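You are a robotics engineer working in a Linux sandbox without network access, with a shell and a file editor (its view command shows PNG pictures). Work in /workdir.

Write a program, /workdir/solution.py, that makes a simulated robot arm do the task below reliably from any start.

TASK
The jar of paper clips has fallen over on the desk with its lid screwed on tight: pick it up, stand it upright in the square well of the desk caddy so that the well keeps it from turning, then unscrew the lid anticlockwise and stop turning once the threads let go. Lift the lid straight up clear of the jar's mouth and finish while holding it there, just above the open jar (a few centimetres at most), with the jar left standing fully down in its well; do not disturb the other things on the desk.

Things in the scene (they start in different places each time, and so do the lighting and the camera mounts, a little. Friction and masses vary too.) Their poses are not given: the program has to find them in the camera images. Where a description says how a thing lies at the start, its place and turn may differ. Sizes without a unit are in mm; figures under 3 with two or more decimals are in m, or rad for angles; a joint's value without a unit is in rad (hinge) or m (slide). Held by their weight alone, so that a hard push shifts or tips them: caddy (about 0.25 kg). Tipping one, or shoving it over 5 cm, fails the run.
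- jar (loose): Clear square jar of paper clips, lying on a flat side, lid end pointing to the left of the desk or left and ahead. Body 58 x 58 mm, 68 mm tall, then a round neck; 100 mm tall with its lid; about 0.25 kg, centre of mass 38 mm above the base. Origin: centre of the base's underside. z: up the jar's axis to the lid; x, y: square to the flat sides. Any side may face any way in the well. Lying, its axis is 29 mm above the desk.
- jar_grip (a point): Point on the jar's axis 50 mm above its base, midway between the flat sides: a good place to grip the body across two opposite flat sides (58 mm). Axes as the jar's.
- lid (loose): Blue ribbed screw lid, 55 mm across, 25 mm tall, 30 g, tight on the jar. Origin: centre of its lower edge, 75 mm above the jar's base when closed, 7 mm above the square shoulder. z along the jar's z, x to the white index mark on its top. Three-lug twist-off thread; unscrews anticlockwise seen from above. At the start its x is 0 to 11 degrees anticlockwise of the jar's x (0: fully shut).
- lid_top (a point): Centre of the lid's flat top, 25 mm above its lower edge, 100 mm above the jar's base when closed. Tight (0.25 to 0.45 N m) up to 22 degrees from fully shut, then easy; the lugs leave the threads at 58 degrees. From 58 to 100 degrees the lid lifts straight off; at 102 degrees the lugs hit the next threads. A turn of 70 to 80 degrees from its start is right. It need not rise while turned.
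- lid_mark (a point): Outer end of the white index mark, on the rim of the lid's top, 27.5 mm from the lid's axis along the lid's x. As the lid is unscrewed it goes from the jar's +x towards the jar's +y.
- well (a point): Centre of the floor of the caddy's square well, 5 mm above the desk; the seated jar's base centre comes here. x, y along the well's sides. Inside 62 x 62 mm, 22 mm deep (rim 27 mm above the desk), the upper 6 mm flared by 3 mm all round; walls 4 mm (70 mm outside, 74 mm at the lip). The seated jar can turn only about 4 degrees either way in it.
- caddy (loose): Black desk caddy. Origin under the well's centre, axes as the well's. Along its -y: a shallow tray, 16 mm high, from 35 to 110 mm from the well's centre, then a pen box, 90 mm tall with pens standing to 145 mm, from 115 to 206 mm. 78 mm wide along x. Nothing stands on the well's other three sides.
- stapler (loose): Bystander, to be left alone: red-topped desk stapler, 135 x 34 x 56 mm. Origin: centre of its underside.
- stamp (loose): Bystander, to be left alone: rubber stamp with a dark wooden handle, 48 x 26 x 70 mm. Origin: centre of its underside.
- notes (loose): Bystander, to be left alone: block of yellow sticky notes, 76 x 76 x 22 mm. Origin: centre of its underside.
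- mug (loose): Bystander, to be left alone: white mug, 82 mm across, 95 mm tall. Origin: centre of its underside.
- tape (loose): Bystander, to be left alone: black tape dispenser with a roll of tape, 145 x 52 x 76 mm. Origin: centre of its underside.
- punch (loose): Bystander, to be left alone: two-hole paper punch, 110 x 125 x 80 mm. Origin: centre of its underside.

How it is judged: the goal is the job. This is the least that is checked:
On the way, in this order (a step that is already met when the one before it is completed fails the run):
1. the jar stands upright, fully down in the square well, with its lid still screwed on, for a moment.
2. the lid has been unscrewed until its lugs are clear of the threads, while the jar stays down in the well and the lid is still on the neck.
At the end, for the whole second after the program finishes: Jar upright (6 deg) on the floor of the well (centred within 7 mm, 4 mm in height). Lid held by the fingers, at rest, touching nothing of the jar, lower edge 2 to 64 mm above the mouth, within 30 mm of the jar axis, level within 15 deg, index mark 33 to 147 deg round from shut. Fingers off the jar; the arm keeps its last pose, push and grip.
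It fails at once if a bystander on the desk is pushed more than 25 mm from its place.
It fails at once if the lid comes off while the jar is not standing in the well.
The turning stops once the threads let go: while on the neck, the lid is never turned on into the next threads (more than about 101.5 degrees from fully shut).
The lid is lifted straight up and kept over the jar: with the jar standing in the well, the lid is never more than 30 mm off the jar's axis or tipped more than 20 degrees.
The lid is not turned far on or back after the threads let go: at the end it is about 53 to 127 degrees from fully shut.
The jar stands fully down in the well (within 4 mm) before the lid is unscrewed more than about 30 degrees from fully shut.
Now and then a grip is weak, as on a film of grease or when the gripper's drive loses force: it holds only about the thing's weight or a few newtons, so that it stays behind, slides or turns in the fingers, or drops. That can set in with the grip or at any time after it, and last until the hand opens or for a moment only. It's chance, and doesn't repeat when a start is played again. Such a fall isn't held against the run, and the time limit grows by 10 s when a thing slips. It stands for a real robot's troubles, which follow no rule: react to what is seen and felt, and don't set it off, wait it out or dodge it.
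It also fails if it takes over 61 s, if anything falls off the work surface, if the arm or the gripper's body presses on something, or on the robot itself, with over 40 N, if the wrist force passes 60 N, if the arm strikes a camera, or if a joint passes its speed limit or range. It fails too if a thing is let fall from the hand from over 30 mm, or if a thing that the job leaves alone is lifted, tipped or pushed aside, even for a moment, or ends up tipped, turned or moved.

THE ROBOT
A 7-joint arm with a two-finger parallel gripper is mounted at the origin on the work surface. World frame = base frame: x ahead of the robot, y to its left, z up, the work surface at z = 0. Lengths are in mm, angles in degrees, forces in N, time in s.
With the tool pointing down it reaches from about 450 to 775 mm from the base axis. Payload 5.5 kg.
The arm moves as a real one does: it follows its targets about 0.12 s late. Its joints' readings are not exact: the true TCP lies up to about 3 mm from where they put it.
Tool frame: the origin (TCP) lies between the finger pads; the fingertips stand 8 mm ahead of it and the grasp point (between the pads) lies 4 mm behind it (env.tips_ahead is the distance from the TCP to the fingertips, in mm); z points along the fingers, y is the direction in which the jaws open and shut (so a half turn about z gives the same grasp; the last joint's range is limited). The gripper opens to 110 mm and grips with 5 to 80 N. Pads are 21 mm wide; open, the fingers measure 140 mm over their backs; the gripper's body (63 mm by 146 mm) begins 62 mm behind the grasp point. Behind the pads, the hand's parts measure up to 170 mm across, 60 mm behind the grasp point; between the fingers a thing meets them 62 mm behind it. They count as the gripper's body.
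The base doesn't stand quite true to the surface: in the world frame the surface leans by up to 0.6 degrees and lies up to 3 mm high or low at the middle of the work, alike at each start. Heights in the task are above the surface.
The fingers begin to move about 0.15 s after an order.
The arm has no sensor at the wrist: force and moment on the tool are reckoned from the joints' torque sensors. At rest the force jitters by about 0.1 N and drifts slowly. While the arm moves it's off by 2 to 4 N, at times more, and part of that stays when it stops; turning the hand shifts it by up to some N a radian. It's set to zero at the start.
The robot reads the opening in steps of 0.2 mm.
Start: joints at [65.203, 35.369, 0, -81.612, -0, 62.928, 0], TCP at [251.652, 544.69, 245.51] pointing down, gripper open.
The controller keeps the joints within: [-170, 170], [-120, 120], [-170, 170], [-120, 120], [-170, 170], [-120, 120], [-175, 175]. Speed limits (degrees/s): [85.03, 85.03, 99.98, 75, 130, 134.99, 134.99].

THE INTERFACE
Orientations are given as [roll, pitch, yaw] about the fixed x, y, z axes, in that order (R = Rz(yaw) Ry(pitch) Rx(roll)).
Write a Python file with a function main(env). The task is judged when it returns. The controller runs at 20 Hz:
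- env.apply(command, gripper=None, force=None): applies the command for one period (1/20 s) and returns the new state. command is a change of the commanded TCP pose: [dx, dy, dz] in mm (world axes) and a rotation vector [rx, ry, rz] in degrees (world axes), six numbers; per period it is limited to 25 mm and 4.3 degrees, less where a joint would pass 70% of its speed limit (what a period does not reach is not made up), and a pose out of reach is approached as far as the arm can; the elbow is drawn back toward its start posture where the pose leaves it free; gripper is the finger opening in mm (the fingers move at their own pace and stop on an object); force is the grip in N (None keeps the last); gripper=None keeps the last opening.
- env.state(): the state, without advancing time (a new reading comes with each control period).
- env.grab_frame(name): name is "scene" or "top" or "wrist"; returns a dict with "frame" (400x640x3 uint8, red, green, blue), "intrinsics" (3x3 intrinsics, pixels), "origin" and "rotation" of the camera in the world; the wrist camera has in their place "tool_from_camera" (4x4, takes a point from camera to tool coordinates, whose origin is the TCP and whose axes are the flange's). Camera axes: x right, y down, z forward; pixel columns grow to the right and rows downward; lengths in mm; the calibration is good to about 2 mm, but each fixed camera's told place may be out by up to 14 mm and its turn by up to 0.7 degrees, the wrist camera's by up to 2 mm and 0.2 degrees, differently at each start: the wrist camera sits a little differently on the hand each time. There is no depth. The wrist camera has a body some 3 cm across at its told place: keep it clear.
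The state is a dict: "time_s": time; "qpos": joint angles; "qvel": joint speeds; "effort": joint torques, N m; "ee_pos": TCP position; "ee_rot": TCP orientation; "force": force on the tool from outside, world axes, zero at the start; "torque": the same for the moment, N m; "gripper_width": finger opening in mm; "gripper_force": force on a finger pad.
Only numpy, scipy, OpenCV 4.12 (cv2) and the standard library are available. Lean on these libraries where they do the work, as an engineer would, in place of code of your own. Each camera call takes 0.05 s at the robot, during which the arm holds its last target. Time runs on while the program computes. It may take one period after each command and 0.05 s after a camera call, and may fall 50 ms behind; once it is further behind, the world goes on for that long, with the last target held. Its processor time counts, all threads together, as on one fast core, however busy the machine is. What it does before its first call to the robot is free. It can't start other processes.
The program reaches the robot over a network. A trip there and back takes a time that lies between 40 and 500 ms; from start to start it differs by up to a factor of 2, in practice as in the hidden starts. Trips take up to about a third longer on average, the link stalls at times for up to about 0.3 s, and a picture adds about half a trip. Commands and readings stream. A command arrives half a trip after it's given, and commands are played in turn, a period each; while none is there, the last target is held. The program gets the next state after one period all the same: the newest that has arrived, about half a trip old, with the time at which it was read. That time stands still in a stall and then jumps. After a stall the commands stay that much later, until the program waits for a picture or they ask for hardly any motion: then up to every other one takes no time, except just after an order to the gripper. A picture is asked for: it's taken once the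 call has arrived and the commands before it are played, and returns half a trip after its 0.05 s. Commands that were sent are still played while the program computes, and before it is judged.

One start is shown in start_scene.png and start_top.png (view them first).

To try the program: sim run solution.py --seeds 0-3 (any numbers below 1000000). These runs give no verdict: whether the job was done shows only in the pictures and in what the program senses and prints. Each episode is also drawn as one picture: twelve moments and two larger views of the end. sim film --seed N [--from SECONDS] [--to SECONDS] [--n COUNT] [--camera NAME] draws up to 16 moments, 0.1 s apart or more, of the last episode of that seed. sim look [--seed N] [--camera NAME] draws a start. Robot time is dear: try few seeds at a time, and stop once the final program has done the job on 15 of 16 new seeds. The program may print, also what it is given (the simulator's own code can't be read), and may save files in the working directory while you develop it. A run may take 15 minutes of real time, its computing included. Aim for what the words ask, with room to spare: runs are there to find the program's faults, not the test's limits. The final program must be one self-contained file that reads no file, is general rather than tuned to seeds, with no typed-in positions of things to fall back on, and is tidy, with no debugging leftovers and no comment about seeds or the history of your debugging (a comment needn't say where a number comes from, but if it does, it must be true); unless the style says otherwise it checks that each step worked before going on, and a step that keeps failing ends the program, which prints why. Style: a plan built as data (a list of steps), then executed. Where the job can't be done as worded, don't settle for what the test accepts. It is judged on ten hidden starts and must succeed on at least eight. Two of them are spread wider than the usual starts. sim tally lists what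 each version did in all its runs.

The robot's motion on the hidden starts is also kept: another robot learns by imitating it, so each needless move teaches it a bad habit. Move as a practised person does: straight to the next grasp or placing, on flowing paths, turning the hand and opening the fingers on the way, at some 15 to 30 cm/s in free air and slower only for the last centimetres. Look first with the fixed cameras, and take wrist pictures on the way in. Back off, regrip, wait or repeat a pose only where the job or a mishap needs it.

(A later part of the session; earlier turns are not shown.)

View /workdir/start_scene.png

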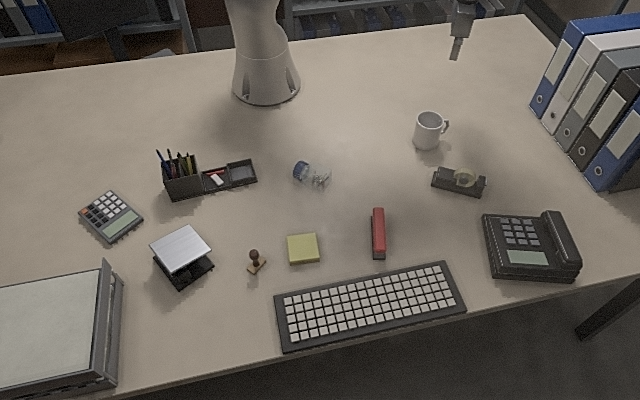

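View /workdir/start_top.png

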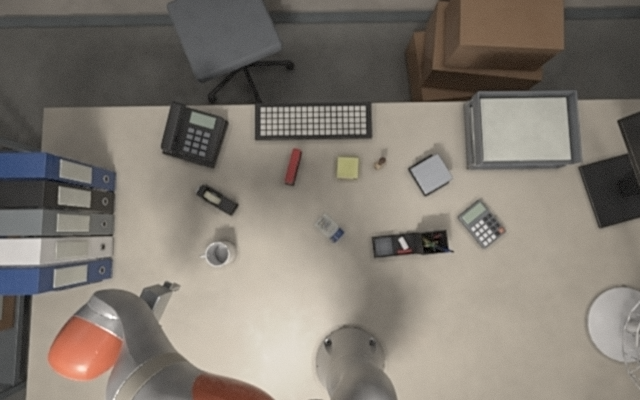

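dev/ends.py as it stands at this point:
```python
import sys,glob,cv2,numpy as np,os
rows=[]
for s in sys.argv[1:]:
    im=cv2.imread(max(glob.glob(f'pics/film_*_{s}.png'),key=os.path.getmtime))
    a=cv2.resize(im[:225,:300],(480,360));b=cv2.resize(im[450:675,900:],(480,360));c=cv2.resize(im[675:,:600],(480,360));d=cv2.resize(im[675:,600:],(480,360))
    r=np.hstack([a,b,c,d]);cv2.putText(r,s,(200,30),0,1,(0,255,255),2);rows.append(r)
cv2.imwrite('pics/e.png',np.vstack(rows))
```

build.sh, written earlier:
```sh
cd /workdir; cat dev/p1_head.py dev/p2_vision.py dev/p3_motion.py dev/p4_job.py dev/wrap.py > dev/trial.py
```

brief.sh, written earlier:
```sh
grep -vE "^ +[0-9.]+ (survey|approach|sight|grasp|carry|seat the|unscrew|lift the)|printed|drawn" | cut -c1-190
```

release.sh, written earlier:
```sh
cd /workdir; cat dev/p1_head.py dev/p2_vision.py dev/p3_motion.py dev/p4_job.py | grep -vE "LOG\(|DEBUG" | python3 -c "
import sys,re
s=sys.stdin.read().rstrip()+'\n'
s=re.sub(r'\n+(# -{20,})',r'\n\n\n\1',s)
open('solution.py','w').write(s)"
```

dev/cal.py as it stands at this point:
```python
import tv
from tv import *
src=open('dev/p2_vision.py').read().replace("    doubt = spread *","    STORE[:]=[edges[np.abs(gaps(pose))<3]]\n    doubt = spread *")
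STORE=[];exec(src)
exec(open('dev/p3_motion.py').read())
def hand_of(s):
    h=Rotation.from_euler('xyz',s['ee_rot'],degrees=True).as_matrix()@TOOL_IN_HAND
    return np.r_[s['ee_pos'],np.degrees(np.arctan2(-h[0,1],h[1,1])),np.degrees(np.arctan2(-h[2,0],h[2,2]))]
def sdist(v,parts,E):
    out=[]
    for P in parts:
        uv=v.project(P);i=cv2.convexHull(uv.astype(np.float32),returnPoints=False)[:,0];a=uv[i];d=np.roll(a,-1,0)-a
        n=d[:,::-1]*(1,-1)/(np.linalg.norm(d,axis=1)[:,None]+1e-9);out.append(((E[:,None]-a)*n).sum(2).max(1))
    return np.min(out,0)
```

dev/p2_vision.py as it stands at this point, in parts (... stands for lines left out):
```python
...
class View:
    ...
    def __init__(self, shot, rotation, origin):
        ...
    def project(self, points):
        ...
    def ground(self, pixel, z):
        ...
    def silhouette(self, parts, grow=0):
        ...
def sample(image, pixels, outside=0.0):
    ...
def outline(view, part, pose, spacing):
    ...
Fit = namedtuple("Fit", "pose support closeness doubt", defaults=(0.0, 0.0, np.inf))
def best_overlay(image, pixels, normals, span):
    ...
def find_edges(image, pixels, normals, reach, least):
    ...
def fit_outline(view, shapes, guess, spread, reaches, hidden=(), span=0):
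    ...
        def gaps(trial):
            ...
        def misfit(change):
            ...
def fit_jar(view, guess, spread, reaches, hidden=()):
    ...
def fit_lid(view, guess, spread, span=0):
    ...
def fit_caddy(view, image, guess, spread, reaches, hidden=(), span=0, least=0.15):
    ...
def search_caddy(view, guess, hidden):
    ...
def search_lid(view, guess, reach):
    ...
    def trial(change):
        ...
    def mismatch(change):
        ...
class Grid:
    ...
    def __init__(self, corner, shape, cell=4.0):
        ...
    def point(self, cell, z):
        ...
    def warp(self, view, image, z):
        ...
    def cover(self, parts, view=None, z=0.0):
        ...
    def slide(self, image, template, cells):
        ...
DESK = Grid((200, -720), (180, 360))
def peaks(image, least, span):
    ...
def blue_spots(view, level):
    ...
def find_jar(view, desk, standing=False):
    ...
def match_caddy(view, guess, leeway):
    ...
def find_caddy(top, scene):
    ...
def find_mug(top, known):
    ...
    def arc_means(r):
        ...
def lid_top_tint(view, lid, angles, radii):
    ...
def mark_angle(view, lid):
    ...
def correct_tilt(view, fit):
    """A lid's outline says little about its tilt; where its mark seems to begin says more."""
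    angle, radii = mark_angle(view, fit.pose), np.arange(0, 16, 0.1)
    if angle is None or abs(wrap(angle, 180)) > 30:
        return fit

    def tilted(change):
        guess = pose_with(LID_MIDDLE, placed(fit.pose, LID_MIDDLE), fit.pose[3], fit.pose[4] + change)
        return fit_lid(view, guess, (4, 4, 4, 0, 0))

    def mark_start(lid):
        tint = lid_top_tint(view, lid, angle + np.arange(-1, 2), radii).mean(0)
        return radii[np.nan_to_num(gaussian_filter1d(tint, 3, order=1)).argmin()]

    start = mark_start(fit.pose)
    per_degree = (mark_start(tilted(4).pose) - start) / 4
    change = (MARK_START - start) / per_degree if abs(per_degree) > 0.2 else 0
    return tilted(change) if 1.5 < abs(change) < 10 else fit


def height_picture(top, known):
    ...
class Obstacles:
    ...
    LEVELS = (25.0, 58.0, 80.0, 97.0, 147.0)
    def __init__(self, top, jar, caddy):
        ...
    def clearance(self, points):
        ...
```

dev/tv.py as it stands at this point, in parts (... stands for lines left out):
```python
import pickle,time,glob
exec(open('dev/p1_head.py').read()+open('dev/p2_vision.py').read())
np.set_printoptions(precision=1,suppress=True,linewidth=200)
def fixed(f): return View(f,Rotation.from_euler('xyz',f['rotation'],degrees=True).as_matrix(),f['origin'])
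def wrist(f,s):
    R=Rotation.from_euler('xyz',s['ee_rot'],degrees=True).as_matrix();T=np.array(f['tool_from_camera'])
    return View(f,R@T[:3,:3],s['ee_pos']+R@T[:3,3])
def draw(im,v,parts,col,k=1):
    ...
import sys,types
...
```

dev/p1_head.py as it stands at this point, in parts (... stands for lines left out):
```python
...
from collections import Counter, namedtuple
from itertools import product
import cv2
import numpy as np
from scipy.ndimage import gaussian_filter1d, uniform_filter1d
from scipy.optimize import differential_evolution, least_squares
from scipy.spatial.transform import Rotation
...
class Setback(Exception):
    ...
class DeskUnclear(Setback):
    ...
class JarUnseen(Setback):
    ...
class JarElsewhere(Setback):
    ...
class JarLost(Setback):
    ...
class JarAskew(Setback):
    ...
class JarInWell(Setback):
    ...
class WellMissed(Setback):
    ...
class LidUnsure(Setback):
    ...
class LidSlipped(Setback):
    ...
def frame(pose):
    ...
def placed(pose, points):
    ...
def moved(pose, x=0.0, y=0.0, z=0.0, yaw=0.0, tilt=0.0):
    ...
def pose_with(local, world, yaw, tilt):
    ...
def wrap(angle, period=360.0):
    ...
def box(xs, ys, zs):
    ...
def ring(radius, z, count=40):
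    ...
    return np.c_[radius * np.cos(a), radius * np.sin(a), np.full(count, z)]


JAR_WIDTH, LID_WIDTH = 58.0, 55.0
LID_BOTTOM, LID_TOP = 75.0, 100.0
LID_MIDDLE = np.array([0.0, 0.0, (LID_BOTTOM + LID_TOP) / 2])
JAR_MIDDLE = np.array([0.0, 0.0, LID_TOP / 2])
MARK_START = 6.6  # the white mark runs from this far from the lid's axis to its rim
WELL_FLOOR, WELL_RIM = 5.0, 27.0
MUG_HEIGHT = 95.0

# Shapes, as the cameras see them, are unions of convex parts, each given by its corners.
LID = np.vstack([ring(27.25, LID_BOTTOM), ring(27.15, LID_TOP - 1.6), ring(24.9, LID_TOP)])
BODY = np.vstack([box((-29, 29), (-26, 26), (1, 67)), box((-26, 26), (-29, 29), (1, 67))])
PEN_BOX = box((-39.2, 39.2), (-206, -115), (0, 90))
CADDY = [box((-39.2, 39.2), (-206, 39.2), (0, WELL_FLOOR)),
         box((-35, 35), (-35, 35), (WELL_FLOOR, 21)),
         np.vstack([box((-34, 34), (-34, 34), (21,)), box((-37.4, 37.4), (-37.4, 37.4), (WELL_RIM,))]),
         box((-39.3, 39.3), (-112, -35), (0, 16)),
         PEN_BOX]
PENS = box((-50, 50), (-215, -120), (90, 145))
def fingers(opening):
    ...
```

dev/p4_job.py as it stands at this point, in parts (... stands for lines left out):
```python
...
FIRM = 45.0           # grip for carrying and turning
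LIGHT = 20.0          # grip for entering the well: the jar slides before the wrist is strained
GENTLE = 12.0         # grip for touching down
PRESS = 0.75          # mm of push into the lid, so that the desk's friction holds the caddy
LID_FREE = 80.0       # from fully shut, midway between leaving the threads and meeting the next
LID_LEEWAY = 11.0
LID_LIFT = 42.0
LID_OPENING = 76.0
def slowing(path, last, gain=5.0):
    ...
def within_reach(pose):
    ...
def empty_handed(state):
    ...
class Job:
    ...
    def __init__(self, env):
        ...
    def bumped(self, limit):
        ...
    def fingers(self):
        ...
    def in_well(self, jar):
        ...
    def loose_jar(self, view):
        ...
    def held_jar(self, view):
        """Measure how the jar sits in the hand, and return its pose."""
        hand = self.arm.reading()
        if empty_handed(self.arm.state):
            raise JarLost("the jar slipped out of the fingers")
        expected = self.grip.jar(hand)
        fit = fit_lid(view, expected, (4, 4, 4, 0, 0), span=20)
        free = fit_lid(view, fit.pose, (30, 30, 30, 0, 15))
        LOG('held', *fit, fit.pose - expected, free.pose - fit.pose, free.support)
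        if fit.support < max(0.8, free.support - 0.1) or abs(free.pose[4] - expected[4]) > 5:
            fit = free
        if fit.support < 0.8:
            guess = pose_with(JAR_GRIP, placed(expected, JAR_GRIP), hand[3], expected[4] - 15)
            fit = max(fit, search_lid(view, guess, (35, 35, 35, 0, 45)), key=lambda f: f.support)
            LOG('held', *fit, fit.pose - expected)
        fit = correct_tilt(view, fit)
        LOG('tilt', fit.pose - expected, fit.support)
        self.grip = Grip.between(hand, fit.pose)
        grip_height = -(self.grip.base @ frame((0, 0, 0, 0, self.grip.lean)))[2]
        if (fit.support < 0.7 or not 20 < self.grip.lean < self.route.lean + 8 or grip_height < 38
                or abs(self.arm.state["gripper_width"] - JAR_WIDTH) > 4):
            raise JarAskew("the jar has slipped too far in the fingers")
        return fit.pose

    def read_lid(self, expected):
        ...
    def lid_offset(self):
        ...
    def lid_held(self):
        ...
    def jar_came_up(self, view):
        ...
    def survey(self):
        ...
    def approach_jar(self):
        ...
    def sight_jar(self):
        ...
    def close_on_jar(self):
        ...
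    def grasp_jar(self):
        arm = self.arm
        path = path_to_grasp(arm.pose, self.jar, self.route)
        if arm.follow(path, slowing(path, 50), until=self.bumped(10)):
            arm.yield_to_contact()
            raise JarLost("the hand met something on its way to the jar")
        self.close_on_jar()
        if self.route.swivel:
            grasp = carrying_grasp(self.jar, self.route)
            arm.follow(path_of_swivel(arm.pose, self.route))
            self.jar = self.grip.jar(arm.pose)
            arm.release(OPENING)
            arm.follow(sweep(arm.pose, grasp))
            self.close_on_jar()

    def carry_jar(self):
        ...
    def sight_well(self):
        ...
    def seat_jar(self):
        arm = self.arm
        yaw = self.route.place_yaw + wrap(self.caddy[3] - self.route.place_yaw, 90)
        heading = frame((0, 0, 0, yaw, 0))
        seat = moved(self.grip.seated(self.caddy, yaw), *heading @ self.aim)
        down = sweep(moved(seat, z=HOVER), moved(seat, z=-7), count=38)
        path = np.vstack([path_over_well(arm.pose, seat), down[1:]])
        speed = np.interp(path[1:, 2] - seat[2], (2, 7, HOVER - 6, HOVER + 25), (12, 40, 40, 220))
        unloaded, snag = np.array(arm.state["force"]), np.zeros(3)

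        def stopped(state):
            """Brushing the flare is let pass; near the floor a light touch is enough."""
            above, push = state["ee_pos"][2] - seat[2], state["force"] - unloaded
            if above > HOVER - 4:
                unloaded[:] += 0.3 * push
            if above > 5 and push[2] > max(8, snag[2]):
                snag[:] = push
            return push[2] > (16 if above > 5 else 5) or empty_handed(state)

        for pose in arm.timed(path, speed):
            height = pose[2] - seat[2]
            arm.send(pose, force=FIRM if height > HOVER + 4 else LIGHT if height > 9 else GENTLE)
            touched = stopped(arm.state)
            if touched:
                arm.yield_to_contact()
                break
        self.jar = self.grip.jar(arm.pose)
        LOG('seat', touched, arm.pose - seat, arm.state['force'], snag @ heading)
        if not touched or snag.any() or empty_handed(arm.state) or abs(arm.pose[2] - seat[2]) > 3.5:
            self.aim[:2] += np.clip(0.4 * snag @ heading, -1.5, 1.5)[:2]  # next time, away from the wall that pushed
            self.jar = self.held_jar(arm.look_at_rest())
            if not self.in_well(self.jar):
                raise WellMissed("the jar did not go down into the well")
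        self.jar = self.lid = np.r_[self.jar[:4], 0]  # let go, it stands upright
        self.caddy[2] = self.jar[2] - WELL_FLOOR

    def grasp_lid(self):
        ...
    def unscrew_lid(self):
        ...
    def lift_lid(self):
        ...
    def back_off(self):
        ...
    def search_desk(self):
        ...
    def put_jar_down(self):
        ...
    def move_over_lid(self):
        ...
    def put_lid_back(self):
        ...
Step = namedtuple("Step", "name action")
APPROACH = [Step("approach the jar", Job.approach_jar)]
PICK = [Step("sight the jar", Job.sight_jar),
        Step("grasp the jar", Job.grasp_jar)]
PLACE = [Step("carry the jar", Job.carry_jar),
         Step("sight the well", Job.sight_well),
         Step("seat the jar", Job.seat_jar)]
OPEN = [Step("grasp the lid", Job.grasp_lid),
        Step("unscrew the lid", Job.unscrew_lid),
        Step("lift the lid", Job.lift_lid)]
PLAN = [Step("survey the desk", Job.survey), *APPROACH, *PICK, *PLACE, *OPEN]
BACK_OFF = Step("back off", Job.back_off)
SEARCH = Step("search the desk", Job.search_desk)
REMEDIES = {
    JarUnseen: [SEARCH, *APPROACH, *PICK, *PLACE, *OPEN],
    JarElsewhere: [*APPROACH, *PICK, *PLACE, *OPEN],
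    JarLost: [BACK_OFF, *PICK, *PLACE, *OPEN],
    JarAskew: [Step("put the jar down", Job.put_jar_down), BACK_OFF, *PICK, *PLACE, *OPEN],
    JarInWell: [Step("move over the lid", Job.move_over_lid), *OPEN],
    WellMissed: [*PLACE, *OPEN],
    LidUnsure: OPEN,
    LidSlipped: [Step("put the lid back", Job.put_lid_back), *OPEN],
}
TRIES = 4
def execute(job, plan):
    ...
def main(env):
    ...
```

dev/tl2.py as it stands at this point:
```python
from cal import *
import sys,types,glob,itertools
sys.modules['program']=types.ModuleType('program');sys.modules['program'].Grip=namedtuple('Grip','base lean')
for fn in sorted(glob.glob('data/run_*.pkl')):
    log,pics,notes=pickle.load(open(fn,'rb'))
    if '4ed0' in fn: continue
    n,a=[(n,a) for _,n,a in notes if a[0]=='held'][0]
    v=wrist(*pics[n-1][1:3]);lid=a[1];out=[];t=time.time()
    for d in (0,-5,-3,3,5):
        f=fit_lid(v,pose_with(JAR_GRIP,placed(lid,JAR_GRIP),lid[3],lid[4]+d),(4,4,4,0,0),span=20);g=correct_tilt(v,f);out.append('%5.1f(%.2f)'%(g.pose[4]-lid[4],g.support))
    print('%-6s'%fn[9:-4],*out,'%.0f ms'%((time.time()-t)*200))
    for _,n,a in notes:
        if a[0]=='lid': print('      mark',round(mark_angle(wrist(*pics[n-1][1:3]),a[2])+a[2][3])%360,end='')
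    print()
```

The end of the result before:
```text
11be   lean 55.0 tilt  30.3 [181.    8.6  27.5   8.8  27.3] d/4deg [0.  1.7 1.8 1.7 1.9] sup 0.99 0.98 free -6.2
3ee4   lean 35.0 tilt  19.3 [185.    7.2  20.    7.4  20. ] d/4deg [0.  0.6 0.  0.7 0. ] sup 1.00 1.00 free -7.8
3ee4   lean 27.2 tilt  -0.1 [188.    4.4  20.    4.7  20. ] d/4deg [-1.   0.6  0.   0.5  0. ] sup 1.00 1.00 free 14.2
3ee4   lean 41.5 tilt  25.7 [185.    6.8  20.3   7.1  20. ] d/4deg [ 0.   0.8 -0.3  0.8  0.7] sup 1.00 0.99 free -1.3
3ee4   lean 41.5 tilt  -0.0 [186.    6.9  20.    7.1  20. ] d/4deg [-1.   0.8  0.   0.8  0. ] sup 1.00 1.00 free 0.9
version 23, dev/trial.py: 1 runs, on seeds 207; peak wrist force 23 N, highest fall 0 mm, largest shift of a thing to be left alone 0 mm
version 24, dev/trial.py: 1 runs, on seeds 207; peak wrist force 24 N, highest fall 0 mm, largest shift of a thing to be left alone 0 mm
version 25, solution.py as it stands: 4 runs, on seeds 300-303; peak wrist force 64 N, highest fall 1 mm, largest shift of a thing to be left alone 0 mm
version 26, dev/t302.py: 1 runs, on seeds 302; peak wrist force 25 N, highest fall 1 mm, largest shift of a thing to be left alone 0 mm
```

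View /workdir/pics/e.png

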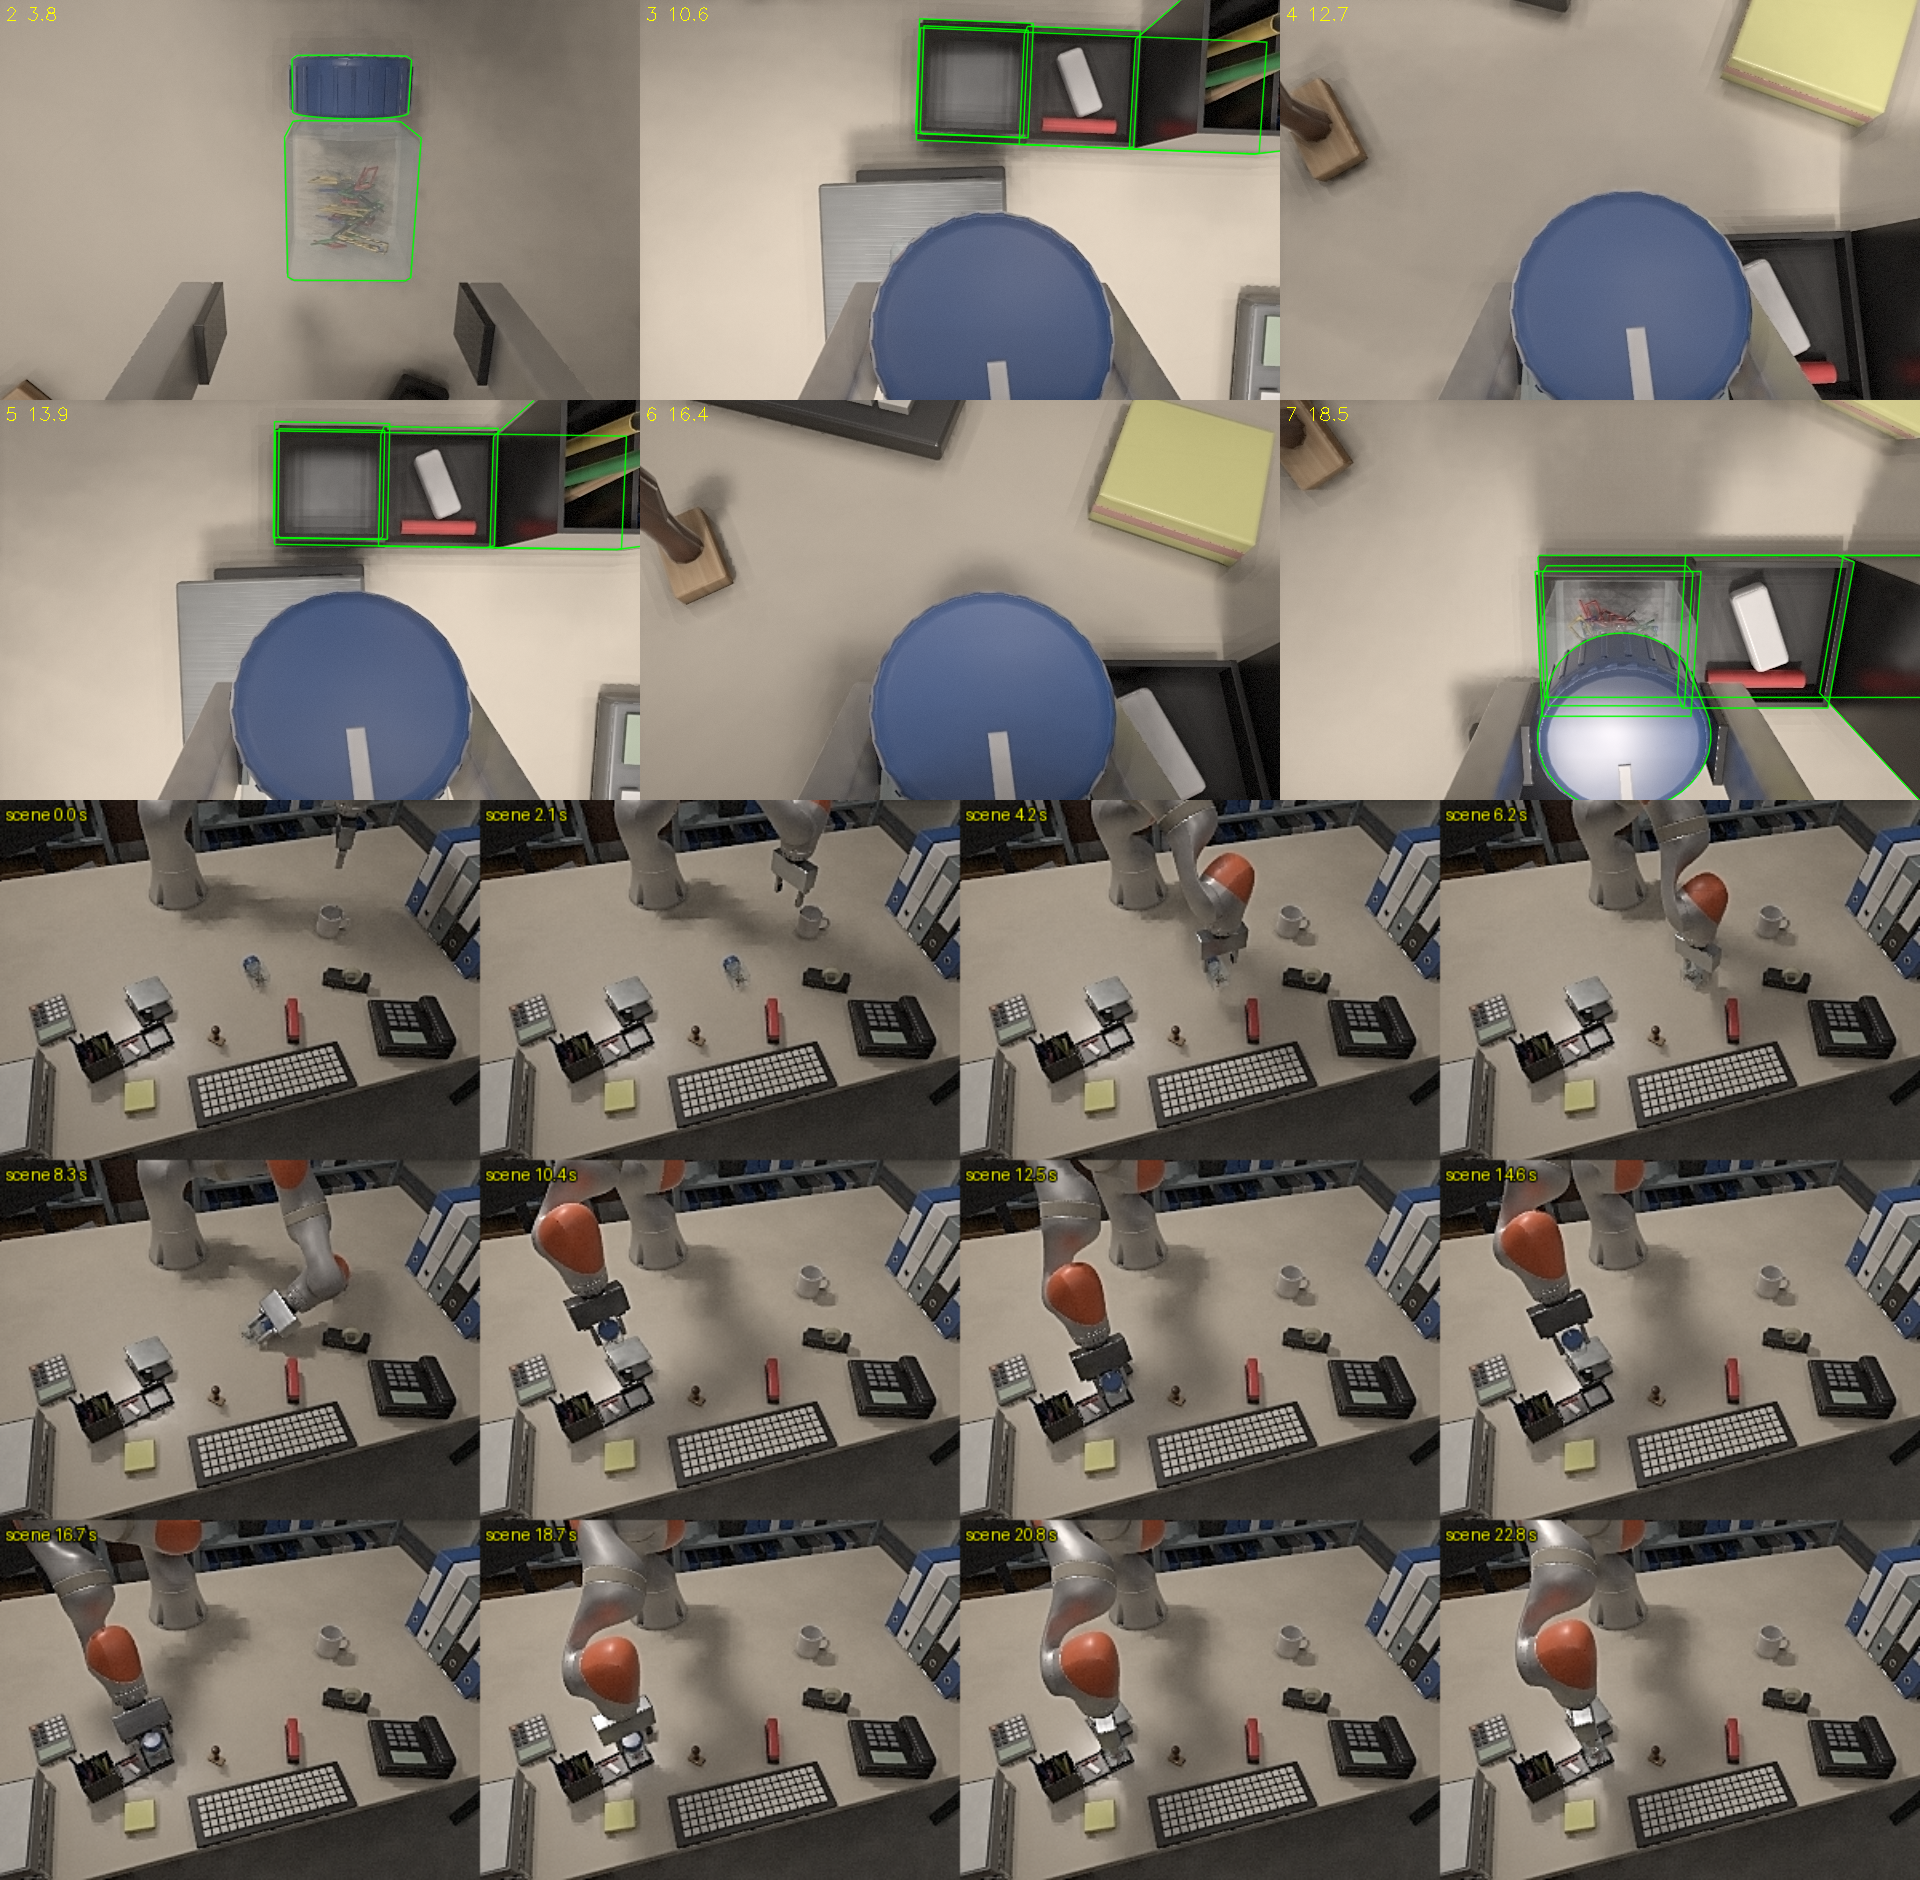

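```bash
cd /workdir; python3 - <<'E'
def rep(a,b):
    global s
    assert a in s,a
    s=s.replace(a,b)
s=open('dev/p2_vision.py').read()
rep("""    change = (MARK_START - start) / per_degree if abs(per_degree) > 0.2 else 0
    return tilted(change) if 1.5 < abs(change) < 10 else fit
""","""    error = MARK_START - 1.6 * per_degree - start  # the more aslant the view, the sooner it seems to begin
    if abs(per_degree) > 0.1 and abs(error) > 0.5 and 1.5 < abs(error / per_degree) < 20:
        return tilted(error / per_degree)
    return fit
""")
open('dev/p2_vision.py','w').write(s)
s=open('dev/p1_head.py').read()
rep("MARK_START = 6.6 ","MARK_START = 7.25 ")
open('dev/p1_head.py','w').write(s)
s=open('dev/p4_job.py').read()
rep("""        if fit.support < max(0.8, free.support - 0.1) or abs(free.pose[4] - expected[4]) > 5:""","""        if fit.support < max(0.8, free.support - 0.1):""")
rep("        fit = correct_tilt(view, fit)\n","        fit = correct_tilt(view, correct_tilt(view, fit))\n")
rep("""            height = pose[2] - seat[2]
            arm.send(pose, force=FIRM if height > HOVER + 4 else LIGHT if height > 9 else GENTLE)
""","""            arm.send(pose, force=LIGHT if pose[2] - seat[2] > 9 else GENTLE)
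""")
rep("arm.follow(path_of_swivel(arm.pose, self.route))","arm.follow(path_of_swivel(arm.pose, self.route), force=GENTLE)")
open('dev/p4_job.py','w').write(s)
E
cat > dev/tl2.py <<'E'
from cal import *
import sys,types,glob,itertools
sys.modules['program']=types.ModuleType('program');sys.modules['program'].Grip=namedtuple('Grip','base lean')
for fn in sorted(glob.glob('data/run_*.pkl')):
    log,pics,notes=pickle.load(open(fn,'rb'))
    if '4ed0' in fn: continue
    for n,a in [(n,a) for _,n,a in notes if a[0]=='held'][:3 if '3ee4' in fn else 1]:
      v=wrist(*pics[n-1][1:3]);lid=a[1];out=[];t=time.time()
      for d in (0,-10,-6,-3,3,6,10):
        f=fit_lid(v,pose_with(JAR_GRIP,placed(lid,JAR_GRIP),lid[3],lid[4]+d),(4,4,4,0,0),span=20);fr=fit_lid(v,f.pose,(30,30,30,0,15))
        if f.support<max(.8,fr.support-.1): f=fr
        g=correct_tilt(v,correct_tilt(v,f));out.append('%5.1f(%.2f)'%(g.pose[4]-lid[4],g.support))
      print('%-6s'%fn[9:-4],'%2.0f'%(lid[4]-hand_of(pics[n-1][2])[4]),*out,'%.0f ms'%((time.time()-t)*140))
E
python3 dev/tl2.py
```

```text
11be   55  -4.8(0.99)  -5.0(0.98)  -6.0(0.97)  -5.0(0.98)  -3.7(0.99)  -5.3(0.97)  20.7(0.64) 63 ms
1568f  70  -0.0(0.89)   0.4(0.99)   0.2(0.99)   0.9(0.98)   0.6(0.99)   0.8(0.98)   0.8(0.98) 61 ms
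1759f  50  -0.0(0.97)  -0.1(0.98)  -0.2(0.98)  -0.0(0.97)  -0.6(0.96)   1.1(1.00)  -0.6(0.88) 59 ms
1d63   50   0.0(0.95)   1.8(0.98)   1.6(1.00)   1.0(0.98)   0.5(0.98)   1.3(0.99)  -2.3(0.97) 62 ms
2a81   50  -0.0(0.98)   0.9(0.95)   0.6(0.97)  -0.1(0.98)   0.6(0.98)   1.0(0.98)   4.6(1.00) 62 ms
2b19   75  -0.0(1.00)   0.0(1.00)   0.1(1.00)   0.3(1.00)   0.1(1.00)   0.9(1.00)  -0.9(0.99) 57 ms
348e   50   0.0(0.97)   0.8(0.98)  -0.9(0.95)   0.7(0.98)   0.0(0.97)   0.0(0.97)   2.6(0.99) 65 ms
3ee4   35  -0.0(1.00)  -0.8(1.00)  -0.8(1.00)  -3.0(1.00)  -0.4(1.00)   0.2(1.00)   1.0(1.00) 55 ms
3ee4   27  17.4(1.00)  14.3(1.00)  -6.0(1.00)  -3.0(1.00)  17.1(1.00)  15.5(1.00)  15.5(1.00) 54 ms
3ee4   41  -0.0(1.00)   0.1(1.00)   1.3(1.00)   0.6(1.00)   0.8(1.00)   0.6(1.00)   0.8(1.00) 59 ms
403c   55   0.0(0.97)   0.5(0.97)   0.5(0.97)   0.3(0.97)   0.6(0.97)   0.7(0.97) -13.9(0.70) 65 ms
5354   75   0.0(0.98)  -0.4(0.97)   1.3(0.99)  -0.1(0.97)  -0.3(0.98)   0.4(0.98)   1.3(0.76) 59 ms
548a   50   0.0(1.00)  -0.3(0.98)  -0.2(1.00)  -0.4(1.00)  -0.1(1.00)   0.3(1.00)  -4.9(0.98) 67 ms
56b2   60   0.0(0.99)   0.3(0.99)  -0.3(0.99)   0.5(0.99)   0.4(0.99)   0.7(0.99)   0.2(0.99) 64 ms
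6440f  55  -0.0(0.93)   0.9(1.00)   1.0(1.00)   0.8(1.00)   0.9(1.00)   1.1(1.00)   0.9(1.00) 67 ms
7336f  65  -0.0(0.99)   0.4(0.95)   0.9(0.95)  -0.0(0.83)   0.2(0.96)   0.8(0.95)  -0.7(0.99) 62 ms
741d   75   0.0(0.99)   0.2(0.68)   0.1(0.80)   0.3(0.98)   0.3(0.98)   0.3(0.97)  -0.7(0.97) 59 ms
77bbf  60   0.0(0.94)   0.5(0.99)   0.1(0.88)  -0.3(0.90)  -0.1(0.97)   0.5(0.98)  -0.1(0.84) 65 ms
815d   70  -0.0(0.97)  -0.4(0.95)  -0.3(0.95)  -0.5(0.95)  -0.4(0.95)   0.8(0.92)   0.0(0.83) 60 ms
8cd6   50  -0.0(0.98)   2.2(0.99)  -0.9(0.97)   0.2(0.97)   1.0(0.96)   1.0(0.96)  -4.8(0.89) 63 ms
8cd6f  70  -0.0(1.00)   0.8(1.00)  -0.2(1.00)   0.3(0.95)  -0.2(0.98)   1.3(1.00)  -0.4(0.88) 61 ms
9a69f  60  -0.0(0.94)   0.7(0.88)   0.5(0.88)  -0.1(0.93)  -0.1(0.92)   0.3(0.82)  -0.6(0.88) 61 ms
dc38f  50  -0.0(0.99)   1.6(0.98)   1.1(0.97)   0.4(0.98)   0.5(0.98)   1.0(0.96)   0.1(0.99) 62 ms
```

```bash
cd /workdir; sh dev/build.sh; sh dev/release.sh; awk 'length>120{print FILENAME": "FNR": "length}' solution.py; sim run dev/trial.py --seeds 302 | sh dev/brief.sh;  md5sum solution.py; sim run solution.py --seeds 400-403 | grep -vE "drawn|printed"; python3 dev/ends.py 400 401 402 403
```

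View /workdir/pics/e.png

```text
seed 302: ran (20.75 s, 1.16 s of it while the program computed)
  peaks (forces smoothed over 0.04 s; joint_speed as a share of its limit): {'wrist_N': 22.24, 'joint_speed': 0.6}
     0.23 route [ 35.  186.8 -89.3  17.4 130. ] {'cost': 20.2, 'T': 8.6, 'room': 18.4, 'gap': 5.6, 'n': 216.0, 'm': 78.0}
     3.81 jar [564.7 186.6  29.9 186.4  90. ] 0.92 0.5 0.1
     3.81 route [ 35.  186.4 -88.1  17.4 130. ] {'cost': 17.5, 'T': 6.7, 'room': 16.1, 'gap': 6.5, 'n': 108.0, 'm': 32.0}
    10.66 held [ 536.7 -209.2  129.2   17.4   19.3] 1.0 0.68 0.04 [-2.8 -1.8 -1.  -0.  -0. ] [11.   3.5 -3.1 -0.  -7.4] 1.0
    10.66 tilt [-2.8 -1.8 -1.  -0.  -0. ] 1.0
    10.66 caddy [ 669.5 -166.9    0.9   17.4   -0. ] [ 667.5 -168.1   -0.7   15.    -0. ] 0.92 0.68 0.1
    12.97 seat True [ 0.  -0.1  2.1 -0.  -0. ] [-0.3 -0.3 13.4] [-4.7  1.6 10.9]
    13.18 held [ 668.9 -168.     6.3   15.    -0. ] 1.0 0.63 0.05 [ 0.1 -0.1  0.2  0.   0. ] [-3.  -0.8  0.1 -0.   1.9] 1.0
    13.18 tilt [ 0.1 -0.1  0.2  0.   0. ] 1.0
    15.18 lid [ 669.  -168.    92.7   15.    -0. ] [ 667.2 -168.9    6.1   15.    -0. ] 0.82 [ 665.8 -167.2    1.3   15.1    0. ] 0.99 0.93 0.06
    15.18 turned 1.84 [-1.9 -0.4 -0.6] 181.84
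    Setback in 'grasp the lid': the fingers have no firm hold of the lid.
    16.36 lid [ 667.3 -168.9   92.5   15.    -0. ] [ 667.4 -169.5    6.2   15.     0. ] 0.89 [ 665.8 -167.2    1.3   15.1    0. ] 1.0 0.94 0.06
    16.36 turned -1.18 [-0.  -0.6 -0.3] 178.82
    18.21 lid [ 667.4 -169.    92.5   96.    -0. ] [ 667.2 -168.5    7.1   96.    -0. ] 0.76 [ 668.6 -168.7    1.3   15.3    0. ] 0.83 0.77 0.09
    18.21 turned 80.77 [0.5 0.1 0.5] 260.77
    19.36 lid [ 667.3 -168.9  134.4   96.1   -0. ] [ 667.  -168.5   48.9   96.1   -0. ] 0.72 [ 668.8 -168.6    1.3   15.     0. ] 0.87 0.67 0.07
    19.36 turned 82.15 [0.5 0.3 0.5] 262.15
    19.36 body 0.43 0.97
    Done: the lid is held above the open jar, 82 degrees from shut.
    TAG 3ee4
1 run
c1ffbe9fcb49e15478d855c6b0943779  solution.py
seed 400: ran (16.37 s, 0.93 s of it while the program computed)
  peaks (forces smoothed over 0.04 s; joint_speed as a share of its limit): {'wrist_N': 16.06, 'joint_speed': 0.6}
    Done: the lid is held above the open jar, 80 degrees from shut.
seed 401: ran (18.32 s, 0.97 s of it while the program computed)
  peaks (forces smoothed over 0.04 s; joint_speed as a share of its limit): {'wrist_N': 23.22, 'joint_speed': 0.6}
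    Done: the lid is held above the open jar, 72 degrees from shut.
seed 402: ran (16.88 s, 0.91 s of it while the program computed)
  peaks (forces smoothed over 0.04 s; joint_speed as a share of its limit): {'wrist_N': 21.7, 'joint_speed': 0.62}
    Done: the lid is held above the open jar, 80 degrees from shut.
seed 403: ran (18.34 s, 0.9 s of it while the program computed)
  peaks (forces smoothed over 0.04 s; joint_speed as a share of its limit): {'wrist_N': 19.8, 'joint_speed': 0.62}
    Done: the lid is held above the open jar, 80 degrees from shut.
4 run
```

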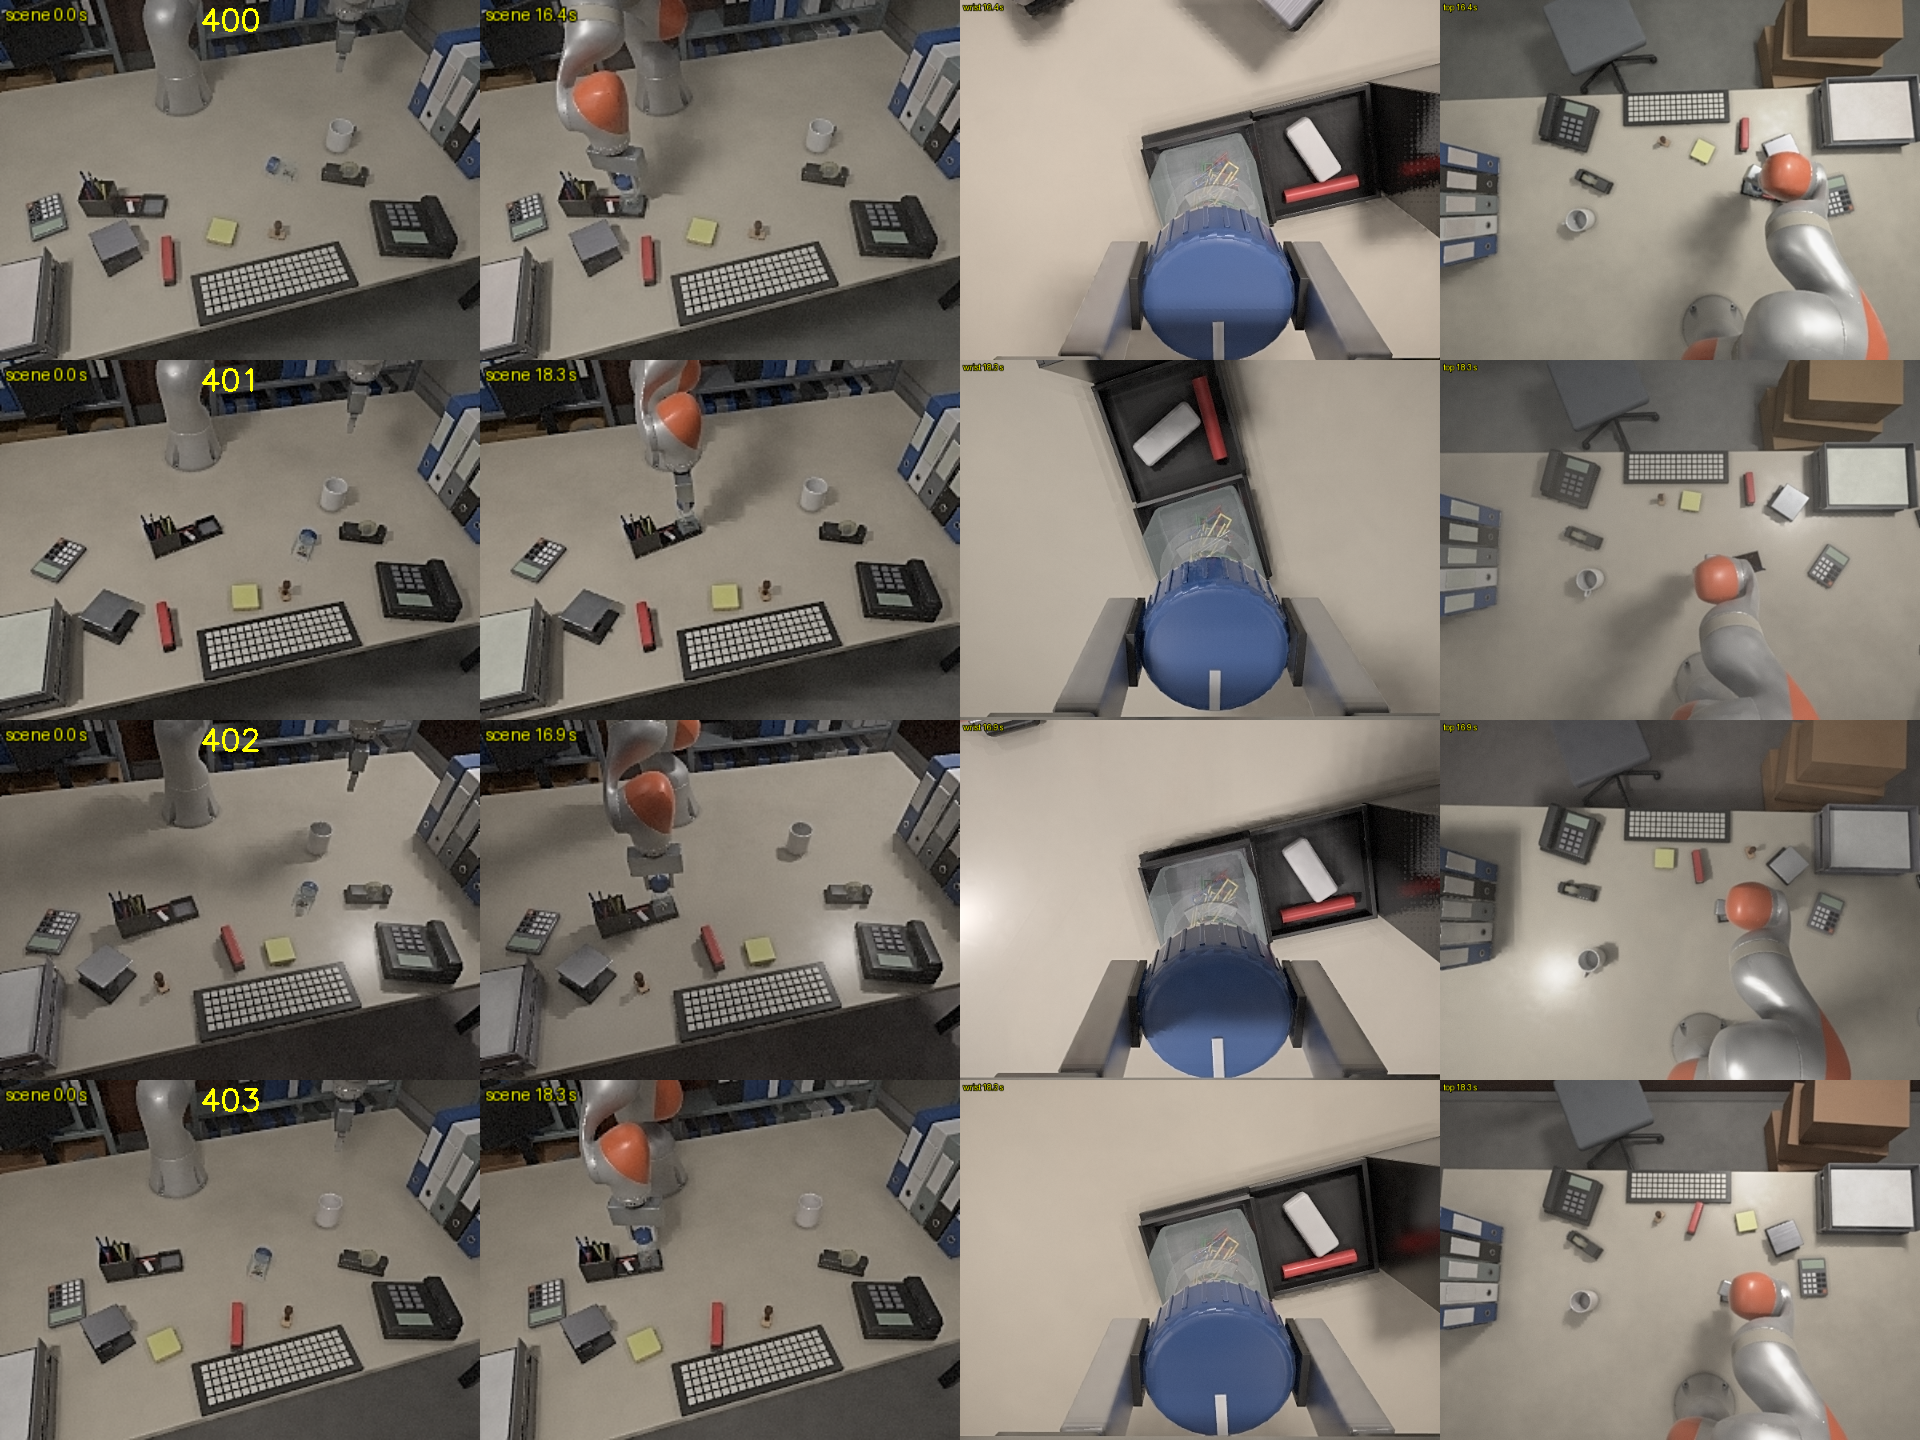

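```bash
cd /workdir; sim run solution.py --seeds 404-407 | grep -vE "drawn|printed"; python3 dev/ends.py 404 405 406 407
```

View /workdir/pics/e.png

```text
seed 404: ran (16.87 s, 0.73 s of it while the program computed)
  peaks (forces smoothed over 0.04 s; joint_speed as a share of its limit): {'wrist_N': 23.08, 'joint_speed': 0.61}
    Done: the lid is held above the open jar, 80 degrees from shut.
seed 405: ran (16.07 s, 0.71 s of it while the program computed)
  peaks (forces smoothed over 0.04 s; joint_speed as a share of its limit): {'wrist_N': 23.21, 'joint_speed': 0.62}
    Done: the lid is held above the open jar, 80 degrees from shut.
seed 406: ran (6.58 s, 0.81 s of it while the program computed)
  peaks (forces smoothed over 0.04 s; joint_speed as a share of its limit): {'wrist_N': 1.63, 'joint_speed': 0.38}
    Setback in 'sight the jar': the wrist camera does not show the jar.
    Setback in 'search the desk': no camera shows the jar.
    Setback in 'search the desk': no camera shows the jar.
    Setback in 'search the desk': no camera shows the jar.
    Stopped: could not search the desk: no camera shows the jar.
seed 407: ran (17.88 s, 1.04 s of it while the program computed)
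  peaks (forces smoothed over 0.04 s; joint_speed as a share of its limit): {'wrist_N': 23.33, 'joint_speed': 0.6}
    Done: the lid is held above the open jar, 82 degrees from shut.
4 run
```

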